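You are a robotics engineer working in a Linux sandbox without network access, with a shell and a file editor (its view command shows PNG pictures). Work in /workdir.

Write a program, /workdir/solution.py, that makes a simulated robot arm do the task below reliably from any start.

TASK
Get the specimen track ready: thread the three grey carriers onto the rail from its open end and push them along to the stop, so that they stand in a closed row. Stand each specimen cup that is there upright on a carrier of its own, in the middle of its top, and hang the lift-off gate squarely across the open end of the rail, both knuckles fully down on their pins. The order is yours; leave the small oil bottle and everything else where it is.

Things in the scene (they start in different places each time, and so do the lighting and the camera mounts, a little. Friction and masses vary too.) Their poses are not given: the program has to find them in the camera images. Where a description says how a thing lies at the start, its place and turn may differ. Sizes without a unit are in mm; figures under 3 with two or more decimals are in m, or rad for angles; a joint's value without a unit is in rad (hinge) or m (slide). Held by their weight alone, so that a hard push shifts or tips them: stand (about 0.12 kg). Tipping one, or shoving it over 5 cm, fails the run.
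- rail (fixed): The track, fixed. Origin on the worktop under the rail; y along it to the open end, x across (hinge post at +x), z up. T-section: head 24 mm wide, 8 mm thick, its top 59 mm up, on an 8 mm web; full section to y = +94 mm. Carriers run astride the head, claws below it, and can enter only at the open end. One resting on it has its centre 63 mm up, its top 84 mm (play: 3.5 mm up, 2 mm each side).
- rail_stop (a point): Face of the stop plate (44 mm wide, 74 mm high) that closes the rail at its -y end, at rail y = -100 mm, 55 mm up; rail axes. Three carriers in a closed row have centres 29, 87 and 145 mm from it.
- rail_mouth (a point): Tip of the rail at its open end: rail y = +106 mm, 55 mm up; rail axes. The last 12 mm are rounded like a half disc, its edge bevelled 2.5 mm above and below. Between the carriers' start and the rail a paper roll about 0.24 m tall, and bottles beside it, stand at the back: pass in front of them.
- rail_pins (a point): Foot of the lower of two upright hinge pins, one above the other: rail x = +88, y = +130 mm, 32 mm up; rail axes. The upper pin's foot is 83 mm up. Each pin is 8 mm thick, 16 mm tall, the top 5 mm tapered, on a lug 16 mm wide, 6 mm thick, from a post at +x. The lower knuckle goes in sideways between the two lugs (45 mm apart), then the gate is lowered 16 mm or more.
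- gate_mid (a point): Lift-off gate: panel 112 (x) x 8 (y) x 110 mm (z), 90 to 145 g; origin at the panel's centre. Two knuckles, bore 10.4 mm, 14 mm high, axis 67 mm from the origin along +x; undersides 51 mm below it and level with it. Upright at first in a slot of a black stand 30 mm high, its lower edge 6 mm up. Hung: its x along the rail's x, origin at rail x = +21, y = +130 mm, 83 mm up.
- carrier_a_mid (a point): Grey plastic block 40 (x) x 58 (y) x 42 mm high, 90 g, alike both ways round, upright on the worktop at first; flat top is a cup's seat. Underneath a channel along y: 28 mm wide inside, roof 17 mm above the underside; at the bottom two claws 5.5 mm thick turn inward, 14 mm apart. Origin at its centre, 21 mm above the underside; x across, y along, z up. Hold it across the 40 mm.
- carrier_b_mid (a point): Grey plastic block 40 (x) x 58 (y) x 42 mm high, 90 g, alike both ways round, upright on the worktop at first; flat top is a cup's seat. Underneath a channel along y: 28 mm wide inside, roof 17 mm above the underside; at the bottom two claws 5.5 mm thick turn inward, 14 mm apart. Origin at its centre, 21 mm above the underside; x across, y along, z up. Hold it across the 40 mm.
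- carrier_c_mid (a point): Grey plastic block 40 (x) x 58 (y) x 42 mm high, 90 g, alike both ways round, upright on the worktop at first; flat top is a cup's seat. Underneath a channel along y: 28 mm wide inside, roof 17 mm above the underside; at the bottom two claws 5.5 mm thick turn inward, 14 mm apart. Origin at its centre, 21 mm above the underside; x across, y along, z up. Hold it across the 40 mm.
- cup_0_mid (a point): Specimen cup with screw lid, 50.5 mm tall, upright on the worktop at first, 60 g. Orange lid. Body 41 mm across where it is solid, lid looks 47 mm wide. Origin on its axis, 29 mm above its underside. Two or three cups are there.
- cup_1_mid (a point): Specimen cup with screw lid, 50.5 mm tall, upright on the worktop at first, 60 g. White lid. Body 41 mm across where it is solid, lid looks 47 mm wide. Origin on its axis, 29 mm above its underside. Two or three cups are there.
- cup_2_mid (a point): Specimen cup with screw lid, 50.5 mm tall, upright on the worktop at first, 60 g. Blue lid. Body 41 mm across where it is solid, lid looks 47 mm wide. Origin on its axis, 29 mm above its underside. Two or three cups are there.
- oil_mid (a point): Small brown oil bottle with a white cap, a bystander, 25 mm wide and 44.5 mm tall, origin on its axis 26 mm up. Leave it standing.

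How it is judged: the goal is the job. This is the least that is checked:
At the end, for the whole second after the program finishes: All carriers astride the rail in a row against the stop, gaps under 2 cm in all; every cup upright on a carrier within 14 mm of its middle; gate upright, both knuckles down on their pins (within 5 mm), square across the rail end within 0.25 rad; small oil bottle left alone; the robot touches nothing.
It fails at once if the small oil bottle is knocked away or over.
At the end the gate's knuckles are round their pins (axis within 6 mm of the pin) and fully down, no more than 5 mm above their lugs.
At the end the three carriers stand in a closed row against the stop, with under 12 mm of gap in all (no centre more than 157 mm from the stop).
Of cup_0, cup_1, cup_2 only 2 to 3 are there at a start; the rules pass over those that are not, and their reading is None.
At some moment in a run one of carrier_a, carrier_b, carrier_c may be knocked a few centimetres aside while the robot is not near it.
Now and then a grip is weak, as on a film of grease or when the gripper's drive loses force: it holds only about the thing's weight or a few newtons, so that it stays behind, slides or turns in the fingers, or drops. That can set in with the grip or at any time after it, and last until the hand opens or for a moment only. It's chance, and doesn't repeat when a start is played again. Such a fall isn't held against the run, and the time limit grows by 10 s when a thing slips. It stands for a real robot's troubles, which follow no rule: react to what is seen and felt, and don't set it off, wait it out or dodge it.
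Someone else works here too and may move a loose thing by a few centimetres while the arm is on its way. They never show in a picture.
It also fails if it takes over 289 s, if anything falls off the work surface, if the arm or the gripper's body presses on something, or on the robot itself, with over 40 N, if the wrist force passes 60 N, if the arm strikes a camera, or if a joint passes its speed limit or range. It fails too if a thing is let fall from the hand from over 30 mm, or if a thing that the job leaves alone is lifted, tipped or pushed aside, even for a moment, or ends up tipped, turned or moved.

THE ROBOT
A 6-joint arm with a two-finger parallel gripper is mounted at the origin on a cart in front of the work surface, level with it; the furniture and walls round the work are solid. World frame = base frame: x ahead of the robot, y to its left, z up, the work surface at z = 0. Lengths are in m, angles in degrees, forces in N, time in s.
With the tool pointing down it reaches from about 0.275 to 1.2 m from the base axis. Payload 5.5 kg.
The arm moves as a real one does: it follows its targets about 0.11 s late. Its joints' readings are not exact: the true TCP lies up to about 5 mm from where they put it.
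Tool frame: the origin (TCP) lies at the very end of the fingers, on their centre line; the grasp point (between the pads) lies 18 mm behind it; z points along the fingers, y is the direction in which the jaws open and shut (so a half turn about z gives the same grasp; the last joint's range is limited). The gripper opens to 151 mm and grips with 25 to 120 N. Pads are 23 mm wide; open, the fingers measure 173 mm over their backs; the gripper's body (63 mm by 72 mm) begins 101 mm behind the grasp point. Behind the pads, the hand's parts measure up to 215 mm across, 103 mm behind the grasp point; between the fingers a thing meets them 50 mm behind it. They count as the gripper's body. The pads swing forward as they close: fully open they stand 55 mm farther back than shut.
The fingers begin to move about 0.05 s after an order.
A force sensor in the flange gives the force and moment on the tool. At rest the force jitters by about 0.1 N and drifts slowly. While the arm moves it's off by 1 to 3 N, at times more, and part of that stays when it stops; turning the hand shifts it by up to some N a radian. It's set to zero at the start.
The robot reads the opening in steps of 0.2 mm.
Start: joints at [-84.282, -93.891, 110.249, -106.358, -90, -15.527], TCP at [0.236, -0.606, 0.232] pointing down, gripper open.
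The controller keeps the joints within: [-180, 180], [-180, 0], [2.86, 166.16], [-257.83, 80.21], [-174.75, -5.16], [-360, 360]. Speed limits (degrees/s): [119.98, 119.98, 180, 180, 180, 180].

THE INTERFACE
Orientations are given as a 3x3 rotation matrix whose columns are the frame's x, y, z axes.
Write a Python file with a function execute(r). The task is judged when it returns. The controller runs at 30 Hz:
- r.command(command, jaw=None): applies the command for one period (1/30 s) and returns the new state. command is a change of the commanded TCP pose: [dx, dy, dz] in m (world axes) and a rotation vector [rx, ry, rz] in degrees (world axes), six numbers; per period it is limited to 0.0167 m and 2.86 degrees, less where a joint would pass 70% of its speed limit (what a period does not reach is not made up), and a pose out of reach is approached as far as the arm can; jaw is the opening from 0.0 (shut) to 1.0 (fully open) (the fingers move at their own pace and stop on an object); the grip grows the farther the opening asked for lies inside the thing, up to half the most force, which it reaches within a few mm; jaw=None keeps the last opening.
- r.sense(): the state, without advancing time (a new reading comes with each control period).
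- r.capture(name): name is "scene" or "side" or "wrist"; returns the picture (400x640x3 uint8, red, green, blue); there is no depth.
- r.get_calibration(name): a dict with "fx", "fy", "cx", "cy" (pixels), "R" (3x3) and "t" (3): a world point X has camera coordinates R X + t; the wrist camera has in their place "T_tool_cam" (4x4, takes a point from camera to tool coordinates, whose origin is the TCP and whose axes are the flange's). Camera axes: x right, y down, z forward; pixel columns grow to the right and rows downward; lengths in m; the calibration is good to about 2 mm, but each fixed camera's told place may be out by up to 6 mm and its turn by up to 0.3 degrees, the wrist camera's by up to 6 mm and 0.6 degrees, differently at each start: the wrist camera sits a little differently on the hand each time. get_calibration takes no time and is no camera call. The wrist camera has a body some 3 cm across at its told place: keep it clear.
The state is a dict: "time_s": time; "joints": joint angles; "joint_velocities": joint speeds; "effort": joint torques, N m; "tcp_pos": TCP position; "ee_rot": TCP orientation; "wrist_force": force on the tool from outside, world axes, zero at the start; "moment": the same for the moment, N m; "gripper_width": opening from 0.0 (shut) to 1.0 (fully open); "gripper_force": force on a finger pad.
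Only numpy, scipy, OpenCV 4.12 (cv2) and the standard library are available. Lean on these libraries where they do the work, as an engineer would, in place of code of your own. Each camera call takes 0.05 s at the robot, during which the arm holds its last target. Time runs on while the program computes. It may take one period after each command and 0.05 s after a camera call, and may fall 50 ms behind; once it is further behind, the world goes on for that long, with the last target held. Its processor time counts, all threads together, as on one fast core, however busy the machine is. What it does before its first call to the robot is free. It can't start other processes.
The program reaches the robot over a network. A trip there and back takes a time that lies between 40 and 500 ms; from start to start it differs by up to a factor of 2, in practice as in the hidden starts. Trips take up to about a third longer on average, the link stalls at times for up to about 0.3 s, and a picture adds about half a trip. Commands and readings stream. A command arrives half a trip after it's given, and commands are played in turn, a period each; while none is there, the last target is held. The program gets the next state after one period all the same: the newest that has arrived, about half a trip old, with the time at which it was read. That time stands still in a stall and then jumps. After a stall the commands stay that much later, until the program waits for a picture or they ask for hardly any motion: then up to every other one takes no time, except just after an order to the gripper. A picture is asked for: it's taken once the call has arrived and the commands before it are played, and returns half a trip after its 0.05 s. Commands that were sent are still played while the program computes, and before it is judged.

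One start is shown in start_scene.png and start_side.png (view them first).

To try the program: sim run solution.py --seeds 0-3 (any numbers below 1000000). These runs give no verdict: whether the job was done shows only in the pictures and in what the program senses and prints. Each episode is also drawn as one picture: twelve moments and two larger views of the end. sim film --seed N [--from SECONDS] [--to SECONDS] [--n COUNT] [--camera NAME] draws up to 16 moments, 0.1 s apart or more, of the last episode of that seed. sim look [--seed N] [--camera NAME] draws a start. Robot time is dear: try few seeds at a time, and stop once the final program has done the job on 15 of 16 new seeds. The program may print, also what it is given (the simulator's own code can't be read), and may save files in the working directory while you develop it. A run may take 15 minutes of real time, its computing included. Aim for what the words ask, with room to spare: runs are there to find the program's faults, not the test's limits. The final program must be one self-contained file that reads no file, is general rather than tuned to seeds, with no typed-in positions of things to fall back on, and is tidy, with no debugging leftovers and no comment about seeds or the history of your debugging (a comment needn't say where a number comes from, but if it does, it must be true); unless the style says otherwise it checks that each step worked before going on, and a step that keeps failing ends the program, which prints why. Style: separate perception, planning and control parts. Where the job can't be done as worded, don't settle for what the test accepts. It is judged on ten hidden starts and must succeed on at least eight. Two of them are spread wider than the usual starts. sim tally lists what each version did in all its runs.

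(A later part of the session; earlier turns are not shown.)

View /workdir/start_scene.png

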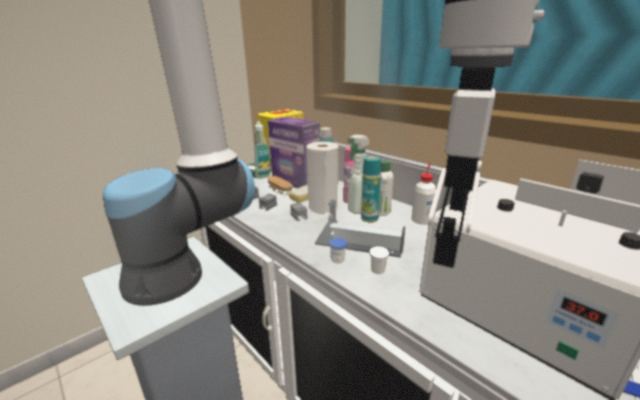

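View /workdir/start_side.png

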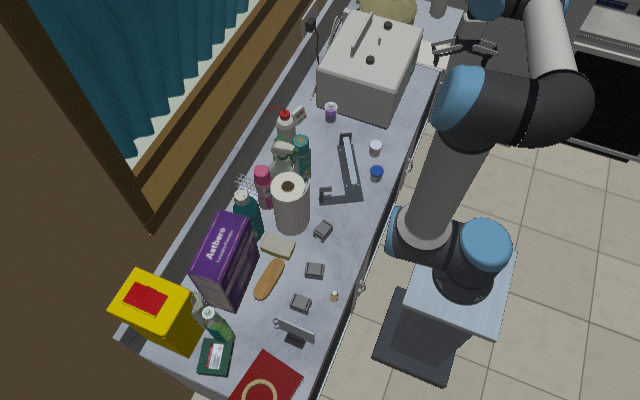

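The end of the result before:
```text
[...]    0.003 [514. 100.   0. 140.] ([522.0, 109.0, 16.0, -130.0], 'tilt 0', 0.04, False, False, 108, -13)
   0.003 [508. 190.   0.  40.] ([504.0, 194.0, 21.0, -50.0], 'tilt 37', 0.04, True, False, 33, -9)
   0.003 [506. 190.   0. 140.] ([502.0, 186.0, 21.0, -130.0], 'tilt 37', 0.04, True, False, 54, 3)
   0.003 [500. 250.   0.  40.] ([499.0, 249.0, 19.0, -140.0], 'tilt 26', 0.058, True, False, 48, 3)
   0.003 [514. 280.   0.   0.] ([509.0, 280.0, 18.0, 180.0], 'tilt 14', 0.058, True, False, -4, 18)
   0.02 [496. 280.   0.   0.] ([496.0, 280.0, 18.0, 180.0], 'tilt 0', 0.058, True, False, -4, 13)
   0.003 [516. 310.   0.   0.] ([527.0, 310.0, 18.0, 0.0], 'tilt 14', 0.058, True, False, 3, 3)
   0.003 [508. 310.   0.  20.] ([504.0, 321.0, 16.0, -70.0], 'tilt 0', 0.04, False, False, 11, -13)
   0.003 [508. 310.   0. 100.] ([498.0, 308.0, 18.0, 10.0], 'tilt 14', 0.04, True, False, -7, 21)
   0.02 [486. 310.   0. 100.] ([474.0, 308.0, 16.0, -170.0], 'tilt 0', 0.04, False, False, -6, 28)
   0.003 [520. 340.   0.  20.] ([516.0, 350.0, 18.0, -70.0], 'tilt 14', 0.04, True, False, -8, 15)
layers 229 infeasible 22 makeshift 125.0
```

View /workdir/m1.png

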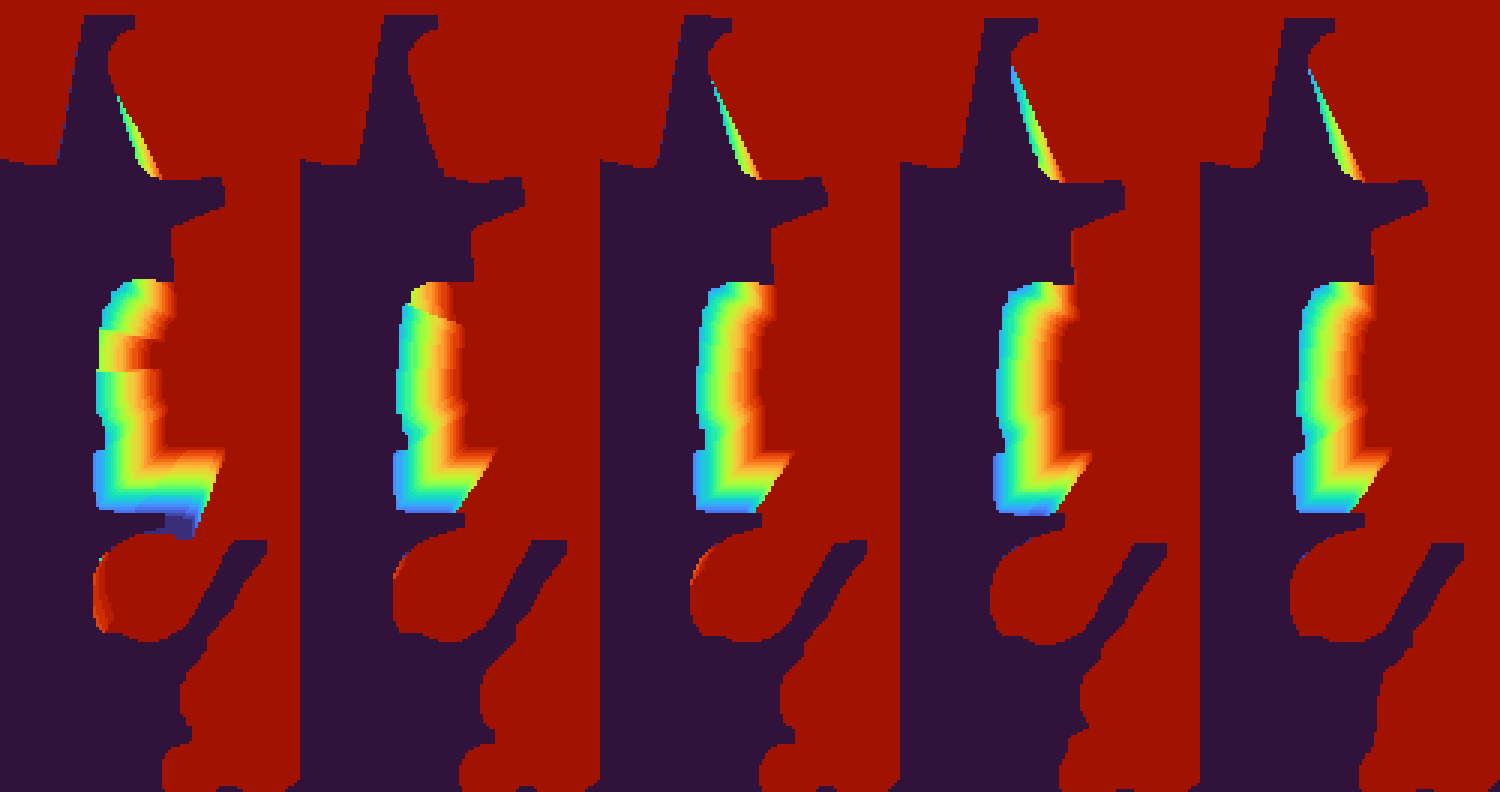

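```bash
cd /workdir && wc -l part_*.py && cat part_plan.py && cat t41.py t32.py t10.py
```

```bash
cd /workdir && cat part_job.py
```

```bash
cd /workdir && cat part_det.py
```

```text
  209 part_ctl.py
  449 part_det.py
  277 part_fit.py
   70 part_geo.py
    7 part_head.py
  532 part_job.py
  293 part_plan.py
   75 part_rob.py
 1912 total
# ======================================================================================
# Planning: clearance, grasps and routes
# ======================================================================================

NEAREST_X = 0.36  # the hand keeps this far ahead of the base, over the worktop and clear of the arm
NEAREST_WRIST = 0.27  # from the base axis; nearer, the elbow comes close to its limit
LANES = np.arange(NEAREST_X, 0.5, 0.02)  # x of the ways along the worktop that are considered
EDGE_ON = -85 * DEG  # the yaw at which a held gate points along them
FLIP = hand_pose(0, 0, 0, 0)


def waypoint(T, from_yaw):
    """A tool pose as (x, y, z, yaw, tilt), its yaw reached from `from_yaw` within the last joint's range."""
    yaw = from_yaw + wrap(yaw_of(T) - from_yaw)
    if abs(yaw - from_yaw) > 30 * DEG:
        yaw += 2 * np.pi * (int(yaw < -275 * DEG) - int(yaw > 85 * DEG))
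    return np.r_[T[:3, 3], yaw, untwist(pose(yaw=-yaw) @ T @ FLIP)[3:]]


def waypoint_pose(w):
    return pose(*w[:4]) @ twist(np.r_[0, 0, 0, w[4:]]) @ FLIP


def fill(corners, counts):
    """A lattice of points between eight corners."""
    u, v, w = (np.linspace([1, 0], [0, 1], n) for n in counts)
    return np.einsum("ai,bj,ck,ijkx->abcx", u, v, w, corners.reshape(2, 2, 2, 3)).reshape(-1, 3)


def hand_points(opening, calibration=None, fine=False):
    """Points of the hand and the wrist in the tool frame, and of the camera if its calibration is given.

    Fine points lie so close together that nothing as thin as the gate can pass between them.
    """
    parts = [fill(hull, (6, 6, 4) if fine else (4, 3, 2)) for hull in hand_hulls(opening)]
    parts.append(fill(box_corners((-32, 32), (-36, 36), (-119, -200)) * MM, (9, 10, 2) if fine else (3, 3, 2)))
    parts += [arc((0, 0), radius, z, 0, 12)[:, :3] * MM for radius, z in ((46, -215), (46, -300), (55, -400))]
    if calibration is not None:
        parts.append(calibration.mount[:3, 3] + box_corners(*[(-0.02, 0.02)] * 3))
    return np.vstack(parts)


def within_reach(tool):
    return np.linalg.norm(tool[:2, 3] - WRIST_TO_TCP * tool[:2, 2]) > NEAREST_WRIST


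def load_points(kind, held):
    """Points of a thing in the hand, in the tool frame."""
    x0, y0, _, x1, y1, top = np.r_[bounds(kind)[:, :3].min(0), bounds(kind)[:, 3:].max(0)]
    heights = (-top, top) if kind == "gate" else (0, top)
    return apply(held, fill(box_corners((x0, x1), (y0, y1), heights), (7 if kind == "gate" else 3, 4, 2)))


def clearance(points, things):
    """Least distance from a set of points, or from each of several, to the things; negative inside one."""
    least = np.inf
    for kind, T in things:
        x, y, z = np.moveaxis(apply(inv(T), points), -1, 0)
        for x0, x1, y0, y1, top, rounding in SOLIDS[kind]:
            dx, dy = np.maximum(x0 - x, x - x1), np.maximum(y0 - y, y - y1)
            aside = np.hypot(np.maximum(dx, 0), np.maximum(dy, 0)) + np.minimum(np.maximum(dx, dy), 0)
            least = np.minimum(least, np.maximum(aside - rounding, z - top).min(-1))
    return least


class Grasp:
    """A tool pose, the opening to come down with, the width to be held, and a cost in mm of clearance.

    A makeshift grasp serves only to move a thing to where a proper one is possible.
    """

    def __init__(self, tool, opening, width, cost, makeshift=False):
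        self.tool, self.opening, self.width, self.cost, self.makeshift = tool, opening, width, cost, makeshift
        self.room = self.feasible = None


class Load:
    """A thing in the hand: its pose in the tool frame now, and when it was gripped."""

    def __init__(self, kind, shape, grasp, held):
        self.kind, self.shape, self.grasp = kind, shape, grasp
        self.held = self.as_gripped = held
        self.seen = False  # in the latest picture

    def moved_less_than(self, distance, angle):
        slip = untwist(inv(self.as_gripped) @ self.held)
        return np.linalg.norm(slip[:3]) < distance and np.linalg.norm(slip[3:]) < angle


def leaning(tool, angle):
    """A tool pose tipped about the jaws' axis through the middle of the pads."""
    pads = pose(z=-14 * MM)
    return tool @ pads @ twist((0, 0, 0, 0, angle * DEG, 0)) @ inv(pads)


def carrier_grasps(carrier):
    """Straight down across the width; failing that across the length, or leaning away from something tall."""
    options = []
    for turn in (-np.pi / 2, np.pi / 2):
        for along in (0, -6, 6, -12, 12):
            for opening, tightness in ((56, 0), (48, 3)):
                for height, shallowness in ((16, 0), (24, 4)):
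                    tool = carrier @ hand_pose(0, along * MM, height * MM, turn)
                    options.append(Grasp(tool, opening * MM, CARRIER_WIDTH, 0.4 * abs(along) + tightness + shallowness))
        for lean in (0, -14, 14, -26, 26, -37, 37):
            for offset in (-1, 0, 1):
                cost = 25 + 0.3 * abs(lean) + 2 * abs(offset)
                across = carrier @ hand_pose(0, offset * 14 * MM, 18 * MM, turn)
                lengthwise = carrier @ hand_pose(offset * 8 * MM, 0, 18 * MM, turn + np.pi / 2)
                options.append(Grasp(leaning(across, lean), 49 * MM, CARRIER_WIDTH, cost, makeshift=True))
                options.append(Grasp(leaning(lengthwise, lean), 67 * MM, CARRIER_LENGTH, cost, makeshift=True))
    return options


def cup_grasps(cup):
    x, y, z = cup[:3, 3]
    return [Grasp(leaning(hand_pose(x, y, z + 20 * MM, yaw), lean), opening * MM, CUP_WIDTH, cost)
            for yaw in np.arange(0, 360, 15) * DEG
            for opening, lean, cost in ((62, 0, 0), (54, 0, 3), (54, 14, 20), (54, -14, 20))]


def righting_tool(fallen, lean):
    """A tool pose across a fallen cup, leaning over its lid or, for a negative angle, away from it."""
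    return leaning(fallen @ hand_pose(0, 0, 9 * MM, np.pi), lean)


def fallen_cup_grasps(fallen):
    """Leaning halfway over the lid, to tip the cup up, if it lies along the worktop; else any way across it."""
    options = [Grasp(leaning(fallen @ hand_pose(along * MM, 0, 10 * MM, turn), lean), opening * MM, CUP_WIDTH,
                     20 + 0.3 * abs(lean) + 0.4 * abs(along) + tightness, makeshift=True)
               for turn in (0, np.pi) for lean in (0, -20, 20) for along in (0, -10, 10)
               for opening, tightness in ((62, 0), (53, 3))]
    if fallen[1, 0] > 0.95:
        options.append(Grasp(righting_tool(fallen, 45), 58 * MM, CUP_WIDTH, 0))
    return options


def cup_placings(seat, held):
    """The ways to stand a held cup on a seat."""
    return [Grasp(seat @ pose(yaw=yaw) @ inv(held), 54 * MM, CUP_WIDTH, 0) for yaw in np.arange(0, 360, 10) * DEG]


def gate_grasps(gate):
    """Over its centre of mass, the camera above the knuckles, and deep: should it slide, it comes to
    stand on the worktop while it is still between the fingers."""
    return [Grasp(gate @ hand_pose(2 * MM, 0, 3 * MM, 0), 26 * MM, GATE_THICKNESS, 0)]


class Planner:
    def __init__(self, scene, calibration):
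        self.scene, self.calibration = scene, calibration

    def best_grasp(self, options, target, from_yaw):
        """The option with most room round the hand and least turning.

        Clutter, which may be flat for all that is known, rules an option out only where there is a choice.
        """
        others = [(kind, T) for kind, T in self.scene.things() if T is not target]
        openings = {grasp.opening for grasp in options}
        hands = {opening: hand_points(opening, self.calibration, fine=True) for opening in openings}

        def cost(grasp):
            points = apply(grasp.tool, hands[grasp.opening])
            grasp.room = clearance(points, others)
            room, clutter = grasp.room / MM, self.scene.clutter.distance(points).min() / MM
            grasp.feasible = room > 0 and (clutter > 4 or len(options) == 1) and within_reach(grasp.tool)
            crowding = 1.5 * max(12 - room, 0) + 6 * max(2 - room, 0)
            crowding += 0.3 * max(35 - clutter, 0) + 4 * max(13 - clutter, 0)
            turning = abs(waypoint(grasp.tool, from_yaw)[3] - from_yaw)
            return not grasp.feasible, grasp.cost + crowding + 1.5 * turning

        return min(options, key=cost)

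    def _room(self, tools, body):
        """For each tool pose, the distance of the body to the known things and to the clutter."""
        points = np.array([apply(T, body) for T in tools])
        return np.c_[clearance(points, self.scene.things()), self.scene.clutter.distance(points).min(1)]

    def route(self, start, goal, opening, load=None):
        """Waypoints from one waypoint to a tool pose: up, across, and down, no higher than need be.

        On the way there is a margin to known things and one to clutter, both less near the ends.
        """
        end = waypoint(goal, start[3])
        body = hand_points(opening, self.calibration)
        if load is not None:
            body = np.r_[body, load_points(*load)]
        at_ends = self._room([waypoint_pose(start), goal], body) - 2 * MM
        candidates = []
        kind = load[0] if load else None
        margins = np.array([10, 18 if kind == "gate" else 25]) * MM  # the gate is carried slowly
        climbing = {None: 2, "gate": 25}.get(kind, 10)  # the cost of height, from which a load may fall
        for way in self._ways(start, end, turning=kind == "gate"):
            legs = np.diff(way, axis=0)
            cost = np.maximum(np.hypot(legs[:, 0], legs[:, 1]), 0.15 * abs(legs[:, 3])).sum()
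            cost += self._over_oil(way, load) if load else 0
            if kind == "gate":  # carried broadside it sweeps a wide lane, and tips if it touches anything
                yaws = way[:-1, 3] + legs[:, 3] / 2
                cost += np.abs(legs[:, 1] * np.cos(yaws) - legs[:, 0] * np.sin(yaws)).sum()
            for rise in (0, 0.012, 0.025, 0.045, 0.07, 0.11, 0.2):
                path = np.r_[[start], way, [end]]
                path[1:-1, 2] = min(max(start[2], end[2]) + rise, ClutterMap.HEIGHT + 0.12)
                candidates.append((cost + climbing * rise, path))
        best, best_shortfall = None, np.inf
        for _, path in sorted(candidates, key=lambda c: c[0]):
            steps = pace(path, 15 * MM, 8 * DEG)
            from_ends = np.linalg.norm(steps[:, None, :2] - path[[0, -1], :2], axis=2)
            wanted = np.minimum((at_ends + 0.15 * from_ends[..., None]).min(1), margins)
            shortfall = np.maximum(wanted - self._room(map(waypoint_pose, steps), body), 0).max(0).sum()
            if shortfall < best_shortfall - MM:
                best, best_shortfall = path, shortfall
            if shortfall < MM:
                break
        return best

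    @staticmethod
    def _ways(start, end, turning):
        """The straight way, and ways along lanes parallel to the worktop's edge, perhaps with the load edge-on."""
        yield np.array([start, end])
        stretches = [(0.2, 0.8), (0.15, 0.6)] + ([(0.15, 0.7), (0.15, 0.5)] if turning else [])
        for lane in LANES:
            for shares in stretches:
                via = np.array([start + share * (end - start) for share in shares])
                via[:, 0] = lane
                yield np.r_[[start], via, [end]]
                for yaw in (-50 * DEG, EDGE_ON) if turning else ():
                    via[:, 3], via[1, 0] = yaw, min(lane, end[0])  # it needs room to turn before the end
                    yield np.r_[[start], via, [end]]

    def _over_oil(self, path, load):
        """Extra cost of carrying a load above the oil bottle, onto which it could fall."""
        if self.scene.oil is None:
            return 0.0
        steps = pace(path, 15 * MM, 15 * DEG)
        offsets = (self.scene.oil[:2, 3] - steps[:, :2]) @ (1, 1j) * np.exp(-1j * steps[:, 3])
        outline = np.unique(load_points(*load)[:, :2].round(3) @ (1, -1j))
        return 12 * max(0.05 - np.abs(offsets[:, None] - outline).min(), 0)

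    def free_spot(self, tool, load, room):
        """A tool pose that stands the load on the worktop, nearby and with the given room round it.

        After a makeshift grasp that room is also left for the proper one.
        """
        held = load.held
        now = tool @ held
        yaw, later = yaw_of(now), []
        if load.grasp.makeshift and load.kind == "carrier":
            later = [apply(carrier_grasps(held)[0].tool, hand_points(56 * MM))]
        elif load.grasp.makeshift:
            yaw = np.pi / 2
            later = [apply(righting_tool(held, lean), hand_points(58 * MM, self.calibration)) for lean in (45, -45)]
        body = np.vstack([hand_points(load.grasp.opening, self.calibration), load_points(load.kind, held), *later])
        x, y = now[:2, 3]
        places = [(x + dx, y + dy) for dx in np.arange(-6, 7) * 0.02 for dy in np.arange(-20, 21) * 0.02]
        places = [p for p in places if p == (x, y) or (NEAREST_X < p[0] and abs(p[1]) < WORK_AREA[1][1])]
        places.sort(key=lambda p: np.hypot(p[0] - x, p[1] - y))
        best, most = None, -np.inf
        for spot in filter(within_reach, (pose(*place, 0, yaw) @ inv(held) for place in places)):
            found = self._room([spot], body).min()
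            if found > most:
                best, most = spot, found
            if found >= room:
                break
        return best

    def lane_entry(self, goal, load):
        """A roomy tool pose just past the stand, as low as the goal, with the held gate edge-on; or None."""
        stand = self.scene.stand
        steps = np.sign(goal[1, 3] - stand[1, 3]) * np.array([0.11, 0.13, 0.15])
        spots = [hand_pose(lane, stand[1, 3] + step, goal[2, 3], EDGE_ON) for step in steps for lane in LANES]
        body = np.r_[hand_points(GATE_THICKNESS, self.calibration), load_points(load.kind, load.held)]
        rooms = self._room(spots, body).min(1)
        best = np.argmax(np.minimum(rooms, 30 * MM) - 0.1 * np.array([gap(spot, stand) for spot in spots]))
        return spots[best] if rooms[best] > 12 * MM else None

    def clear_of_stand(self, tool):
        """A tool pose from which the held gate comes down in the stand's slot, or else beside the stand."""
        across = apply(inv(self.scene.stand), tool[:3, 3])[1]
        if abs(across) < MM or abs(across) > 45 * MM:
            return tool
        return shifted(tool, self.scene.stand[:3, 1] * (np.sign(across) * 45 * MM - across))


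def pace(path, stride, turn):
    """Points along a path of waypoints, at most a stride or a turn apart. Tilting swings the arm, and counts double."""
    points = [path[0]]
    for a, b in zip(path[:-1], path[1:]):
        change = (b - a) / np.r_[stride, stride, stride, turn, [turn / 2] * 3]
        count = np.ceil(max(np.linalg.norm(change[:3]), np.linalg.norm(change[3:])) - 1e-6)
        points.extend(np.linspace(a, b, int(max(count, 0)) + 1)[1:])
    return np.array(points)


exec(open('t10.py').read().split("if __name__")[0])
ims=[]
for k in (167,6193,576,2118,612):
    t=time.process_time();log,V,S,sc,P=scene_of(k);print(k,round(time.process_time()-t,1),[desc(P,P.best_grasp(carrier_grasps(c),c,-1)) for c in sc.carriers if c[0,3]>.45])
    h=(sc.clutter.distances<0).sum(0);im=cv2.applyColorMap((h*9).astype('u1'),cv2.COLORMAP_TURBO)[150:,80:180][::-1];ims.append(cv2.resize(im,None,fx=3,fy=3,interpolation=0))
cv2.imwrite('m1.png',np.hstack(ims))
log,V,S,sc,P=scene_of(167);sc.carriers=[];full=sc.clutter.distances
for name,dist in (('flat',full[:1]),('layers',full)):
  sc.clutter.distances=dist;res=[]
  for y in np.arange(-.05,.36,.03):
    for yaw in np.arange(0,180,20)*DEG:
      for g_ in (.003,.02):
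        x=.56
        while sc.clutter.distance(apply(pose(x,y,0,yaw),load_points('carrier',np.eye(4)))*[1,1,0]).min()<g_: x-=.002
        c=pose(x,y,0,yaw)
        if clearance(apply(c,load_points('carrier',np.eye(4))),sc.things())<.003: continue
        g=P.best_grasp(carrier_grasps(c),c,-1);res.append((g.feasible,g.feasible and g.makeshift,g_))
        if name=='layers' and not g.feasible: print('  ',g_,pp(c).round(),desc(P,g))
  res=np.array(res);print(name,len(res),'infeasible',(res[:,0]==0).sum(),'makeshift',res[:,1].sum())
exec(open('t10.py').read().split("if __name__")[0])
log,V,S,sc,P=scene_of(5107);sc.carriers=[];sc.note_loose_things(V[-1]);sc.note_gate(V[-1],sc.gate[:2,3])
def dense(g):
    pts=np.vstack([fill(h,(16,16,16)) for h in hand_hulls(g.opening)]+[fill(box_corners((-32,32),(-36,36),(-119,-200))*MM,(30,30,8))])
    return clearance(apply(g.tool,pts),[('gate',sc.gate),('stand',sc.stand)])*1000
c=sc.carriers[0];t=time.process_time();g=P.best_grasp(carrier_grasps(c),c,-1);print(time.process_time()-t,pp(c),desc(P,g),dense(g))
t=time.process_time();c=sc.cups['blue'];g=P.best_grasp(cup_grasps(c),c,-1);print(time.process_time()-t)
sc.carriers=[];res=[]
for a in np.arange(180,361,20)*DEG:
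  for yaw in np.arange(0,180,20)*DEG:
    for extra in (.002,.015):
        r=.03
        place=lambda r: sc.stand@pose(r*np.cos(a),r*np.sin(a),0,yaw)
        while clearance(apply(place(r),fill(box_corners((-.02,.02),(-.029,.029),(0,.042)),(9,12,2))),[('gate',sc.gate),('stand',sc.stand)])<extra: r+=.002
        c=place(r)
        if sc.clutter.distance(apply(c,load_points('carrier',np.eye(4)))).min()<.003: continue
        g=P.best_grasp(carrier_grasps(c),c,-1);res.append((g.feasible,g.makeshift,dense(g),g.room*1000))
        if not g.feasible: print('infeasible',round(a/DEG),round(yaw/DEG),extra,desc(P,g))
res=np.array(res);ok=res[:,0]>0;print(len(res),ok.sum(),res[ok,1].sum(),'dense room',np.sort(res[ok,2])[:12])
exec(open('lib.py').read());exec(open('part_plan.py').read())
def scene_of(k):
    log,V,S=loadrun(k);cal=V[0].calibration
    cal.errors=np.zeros(10);cal.done=False;[v.refresh() for v in V];rail=find_rail(V[:5]);sc=Scene(rail)
    for v in V: v.refresh()
    sc.take_stock(V[:6],V[6] if len(V)>6 and V[6].tool[2,3]>.31 else None);return log,V,S,sc,Planner(sc,cal)
def desc(P,g):
    pts=apply(g.tool,hand_points(g.opening,P.calibration));return (pp(g.tool).round().tolist(),'tilt %.0f'%np.degrees(np.arccos(-g.tool[2,2]*.99999)),g.width,g.makeshift,bool(g.feasible),round(g.room*1000),round(float(P.scene.clutter.distance(pts).min()*1000)))
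if __name__=='__main__':
  out=[]
  for k,i in ((6560,-1),(6079,11),(6745,5)):
    log,V,S,sc,P=scene_of(k)
    if k==6079:
        for v in V[7:13]: sc.note_loose_things(v)
    else: sc.note_loose_things(V[i])
    for c in sc.carriers:
        t=time.process_time();g=P.best_grasp(carrier_grasps(c),c,-1);print(k,pp(c).round(),desc(P,g),round(time.process_time()-t,3))
    if k==6560:
        c=min(sc.carriers,key=lambda T:T[1,3])
        for x,y in ((478,-19),(485,-21),(490,-22),(495,-23)):
          for yaw in (yaw_of(V[-1].tool),yaw_of(V[-1].tool)+wrap(2*(yaw_of(c)+np.pi/2-yaw_of(V[-1].tool)))/4): print(x,round(yaw/DEG),round(sc.clutter.distance(apply(hand_pose(x*MM,y*MM,.078,yaw),hand_points(.056,P.calibration))).min()*1000))
    g=Grid((.42,-.25),(.72,.2),.0007);im=V[4].from_above(V[4].rgb,g,0)[0][:,:,::-1].astype('u1').copy()
    X=np.stack(np.meshgrid(np.arange(g.size[0])*g.cell+.42,np.arange(g.size[1])*g.cell-.25),-1);im[sc.clutter.distance(np.dstack([X,0*X[...,0]]))<0,2]+=50;out.append(im[::-1])
    # carriers all round the roll
    if k==6560:
      sc.carriers=[];bad=0;n=0;ms=0
      for y in np.arange(-.05,.12,.02):
        for yaw in np.arange(0,180,20)*DEG:
            x=.56
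            while sc.clutter.distance(apply(pose(x,y,0,yaw),load_points('carrier',np.eye(4)))).min()<.004: x-=.002
            c=pose(x,y,0,yaw);g=P.best_grasp(carrier_grasps(c),c,-1);n+=1
            if not g.feasible: print('  infeasible',pp(c).round(),desc(P,g))
      print(n)
  cv2.imwrite('m1.png',np.hstack(out))
```

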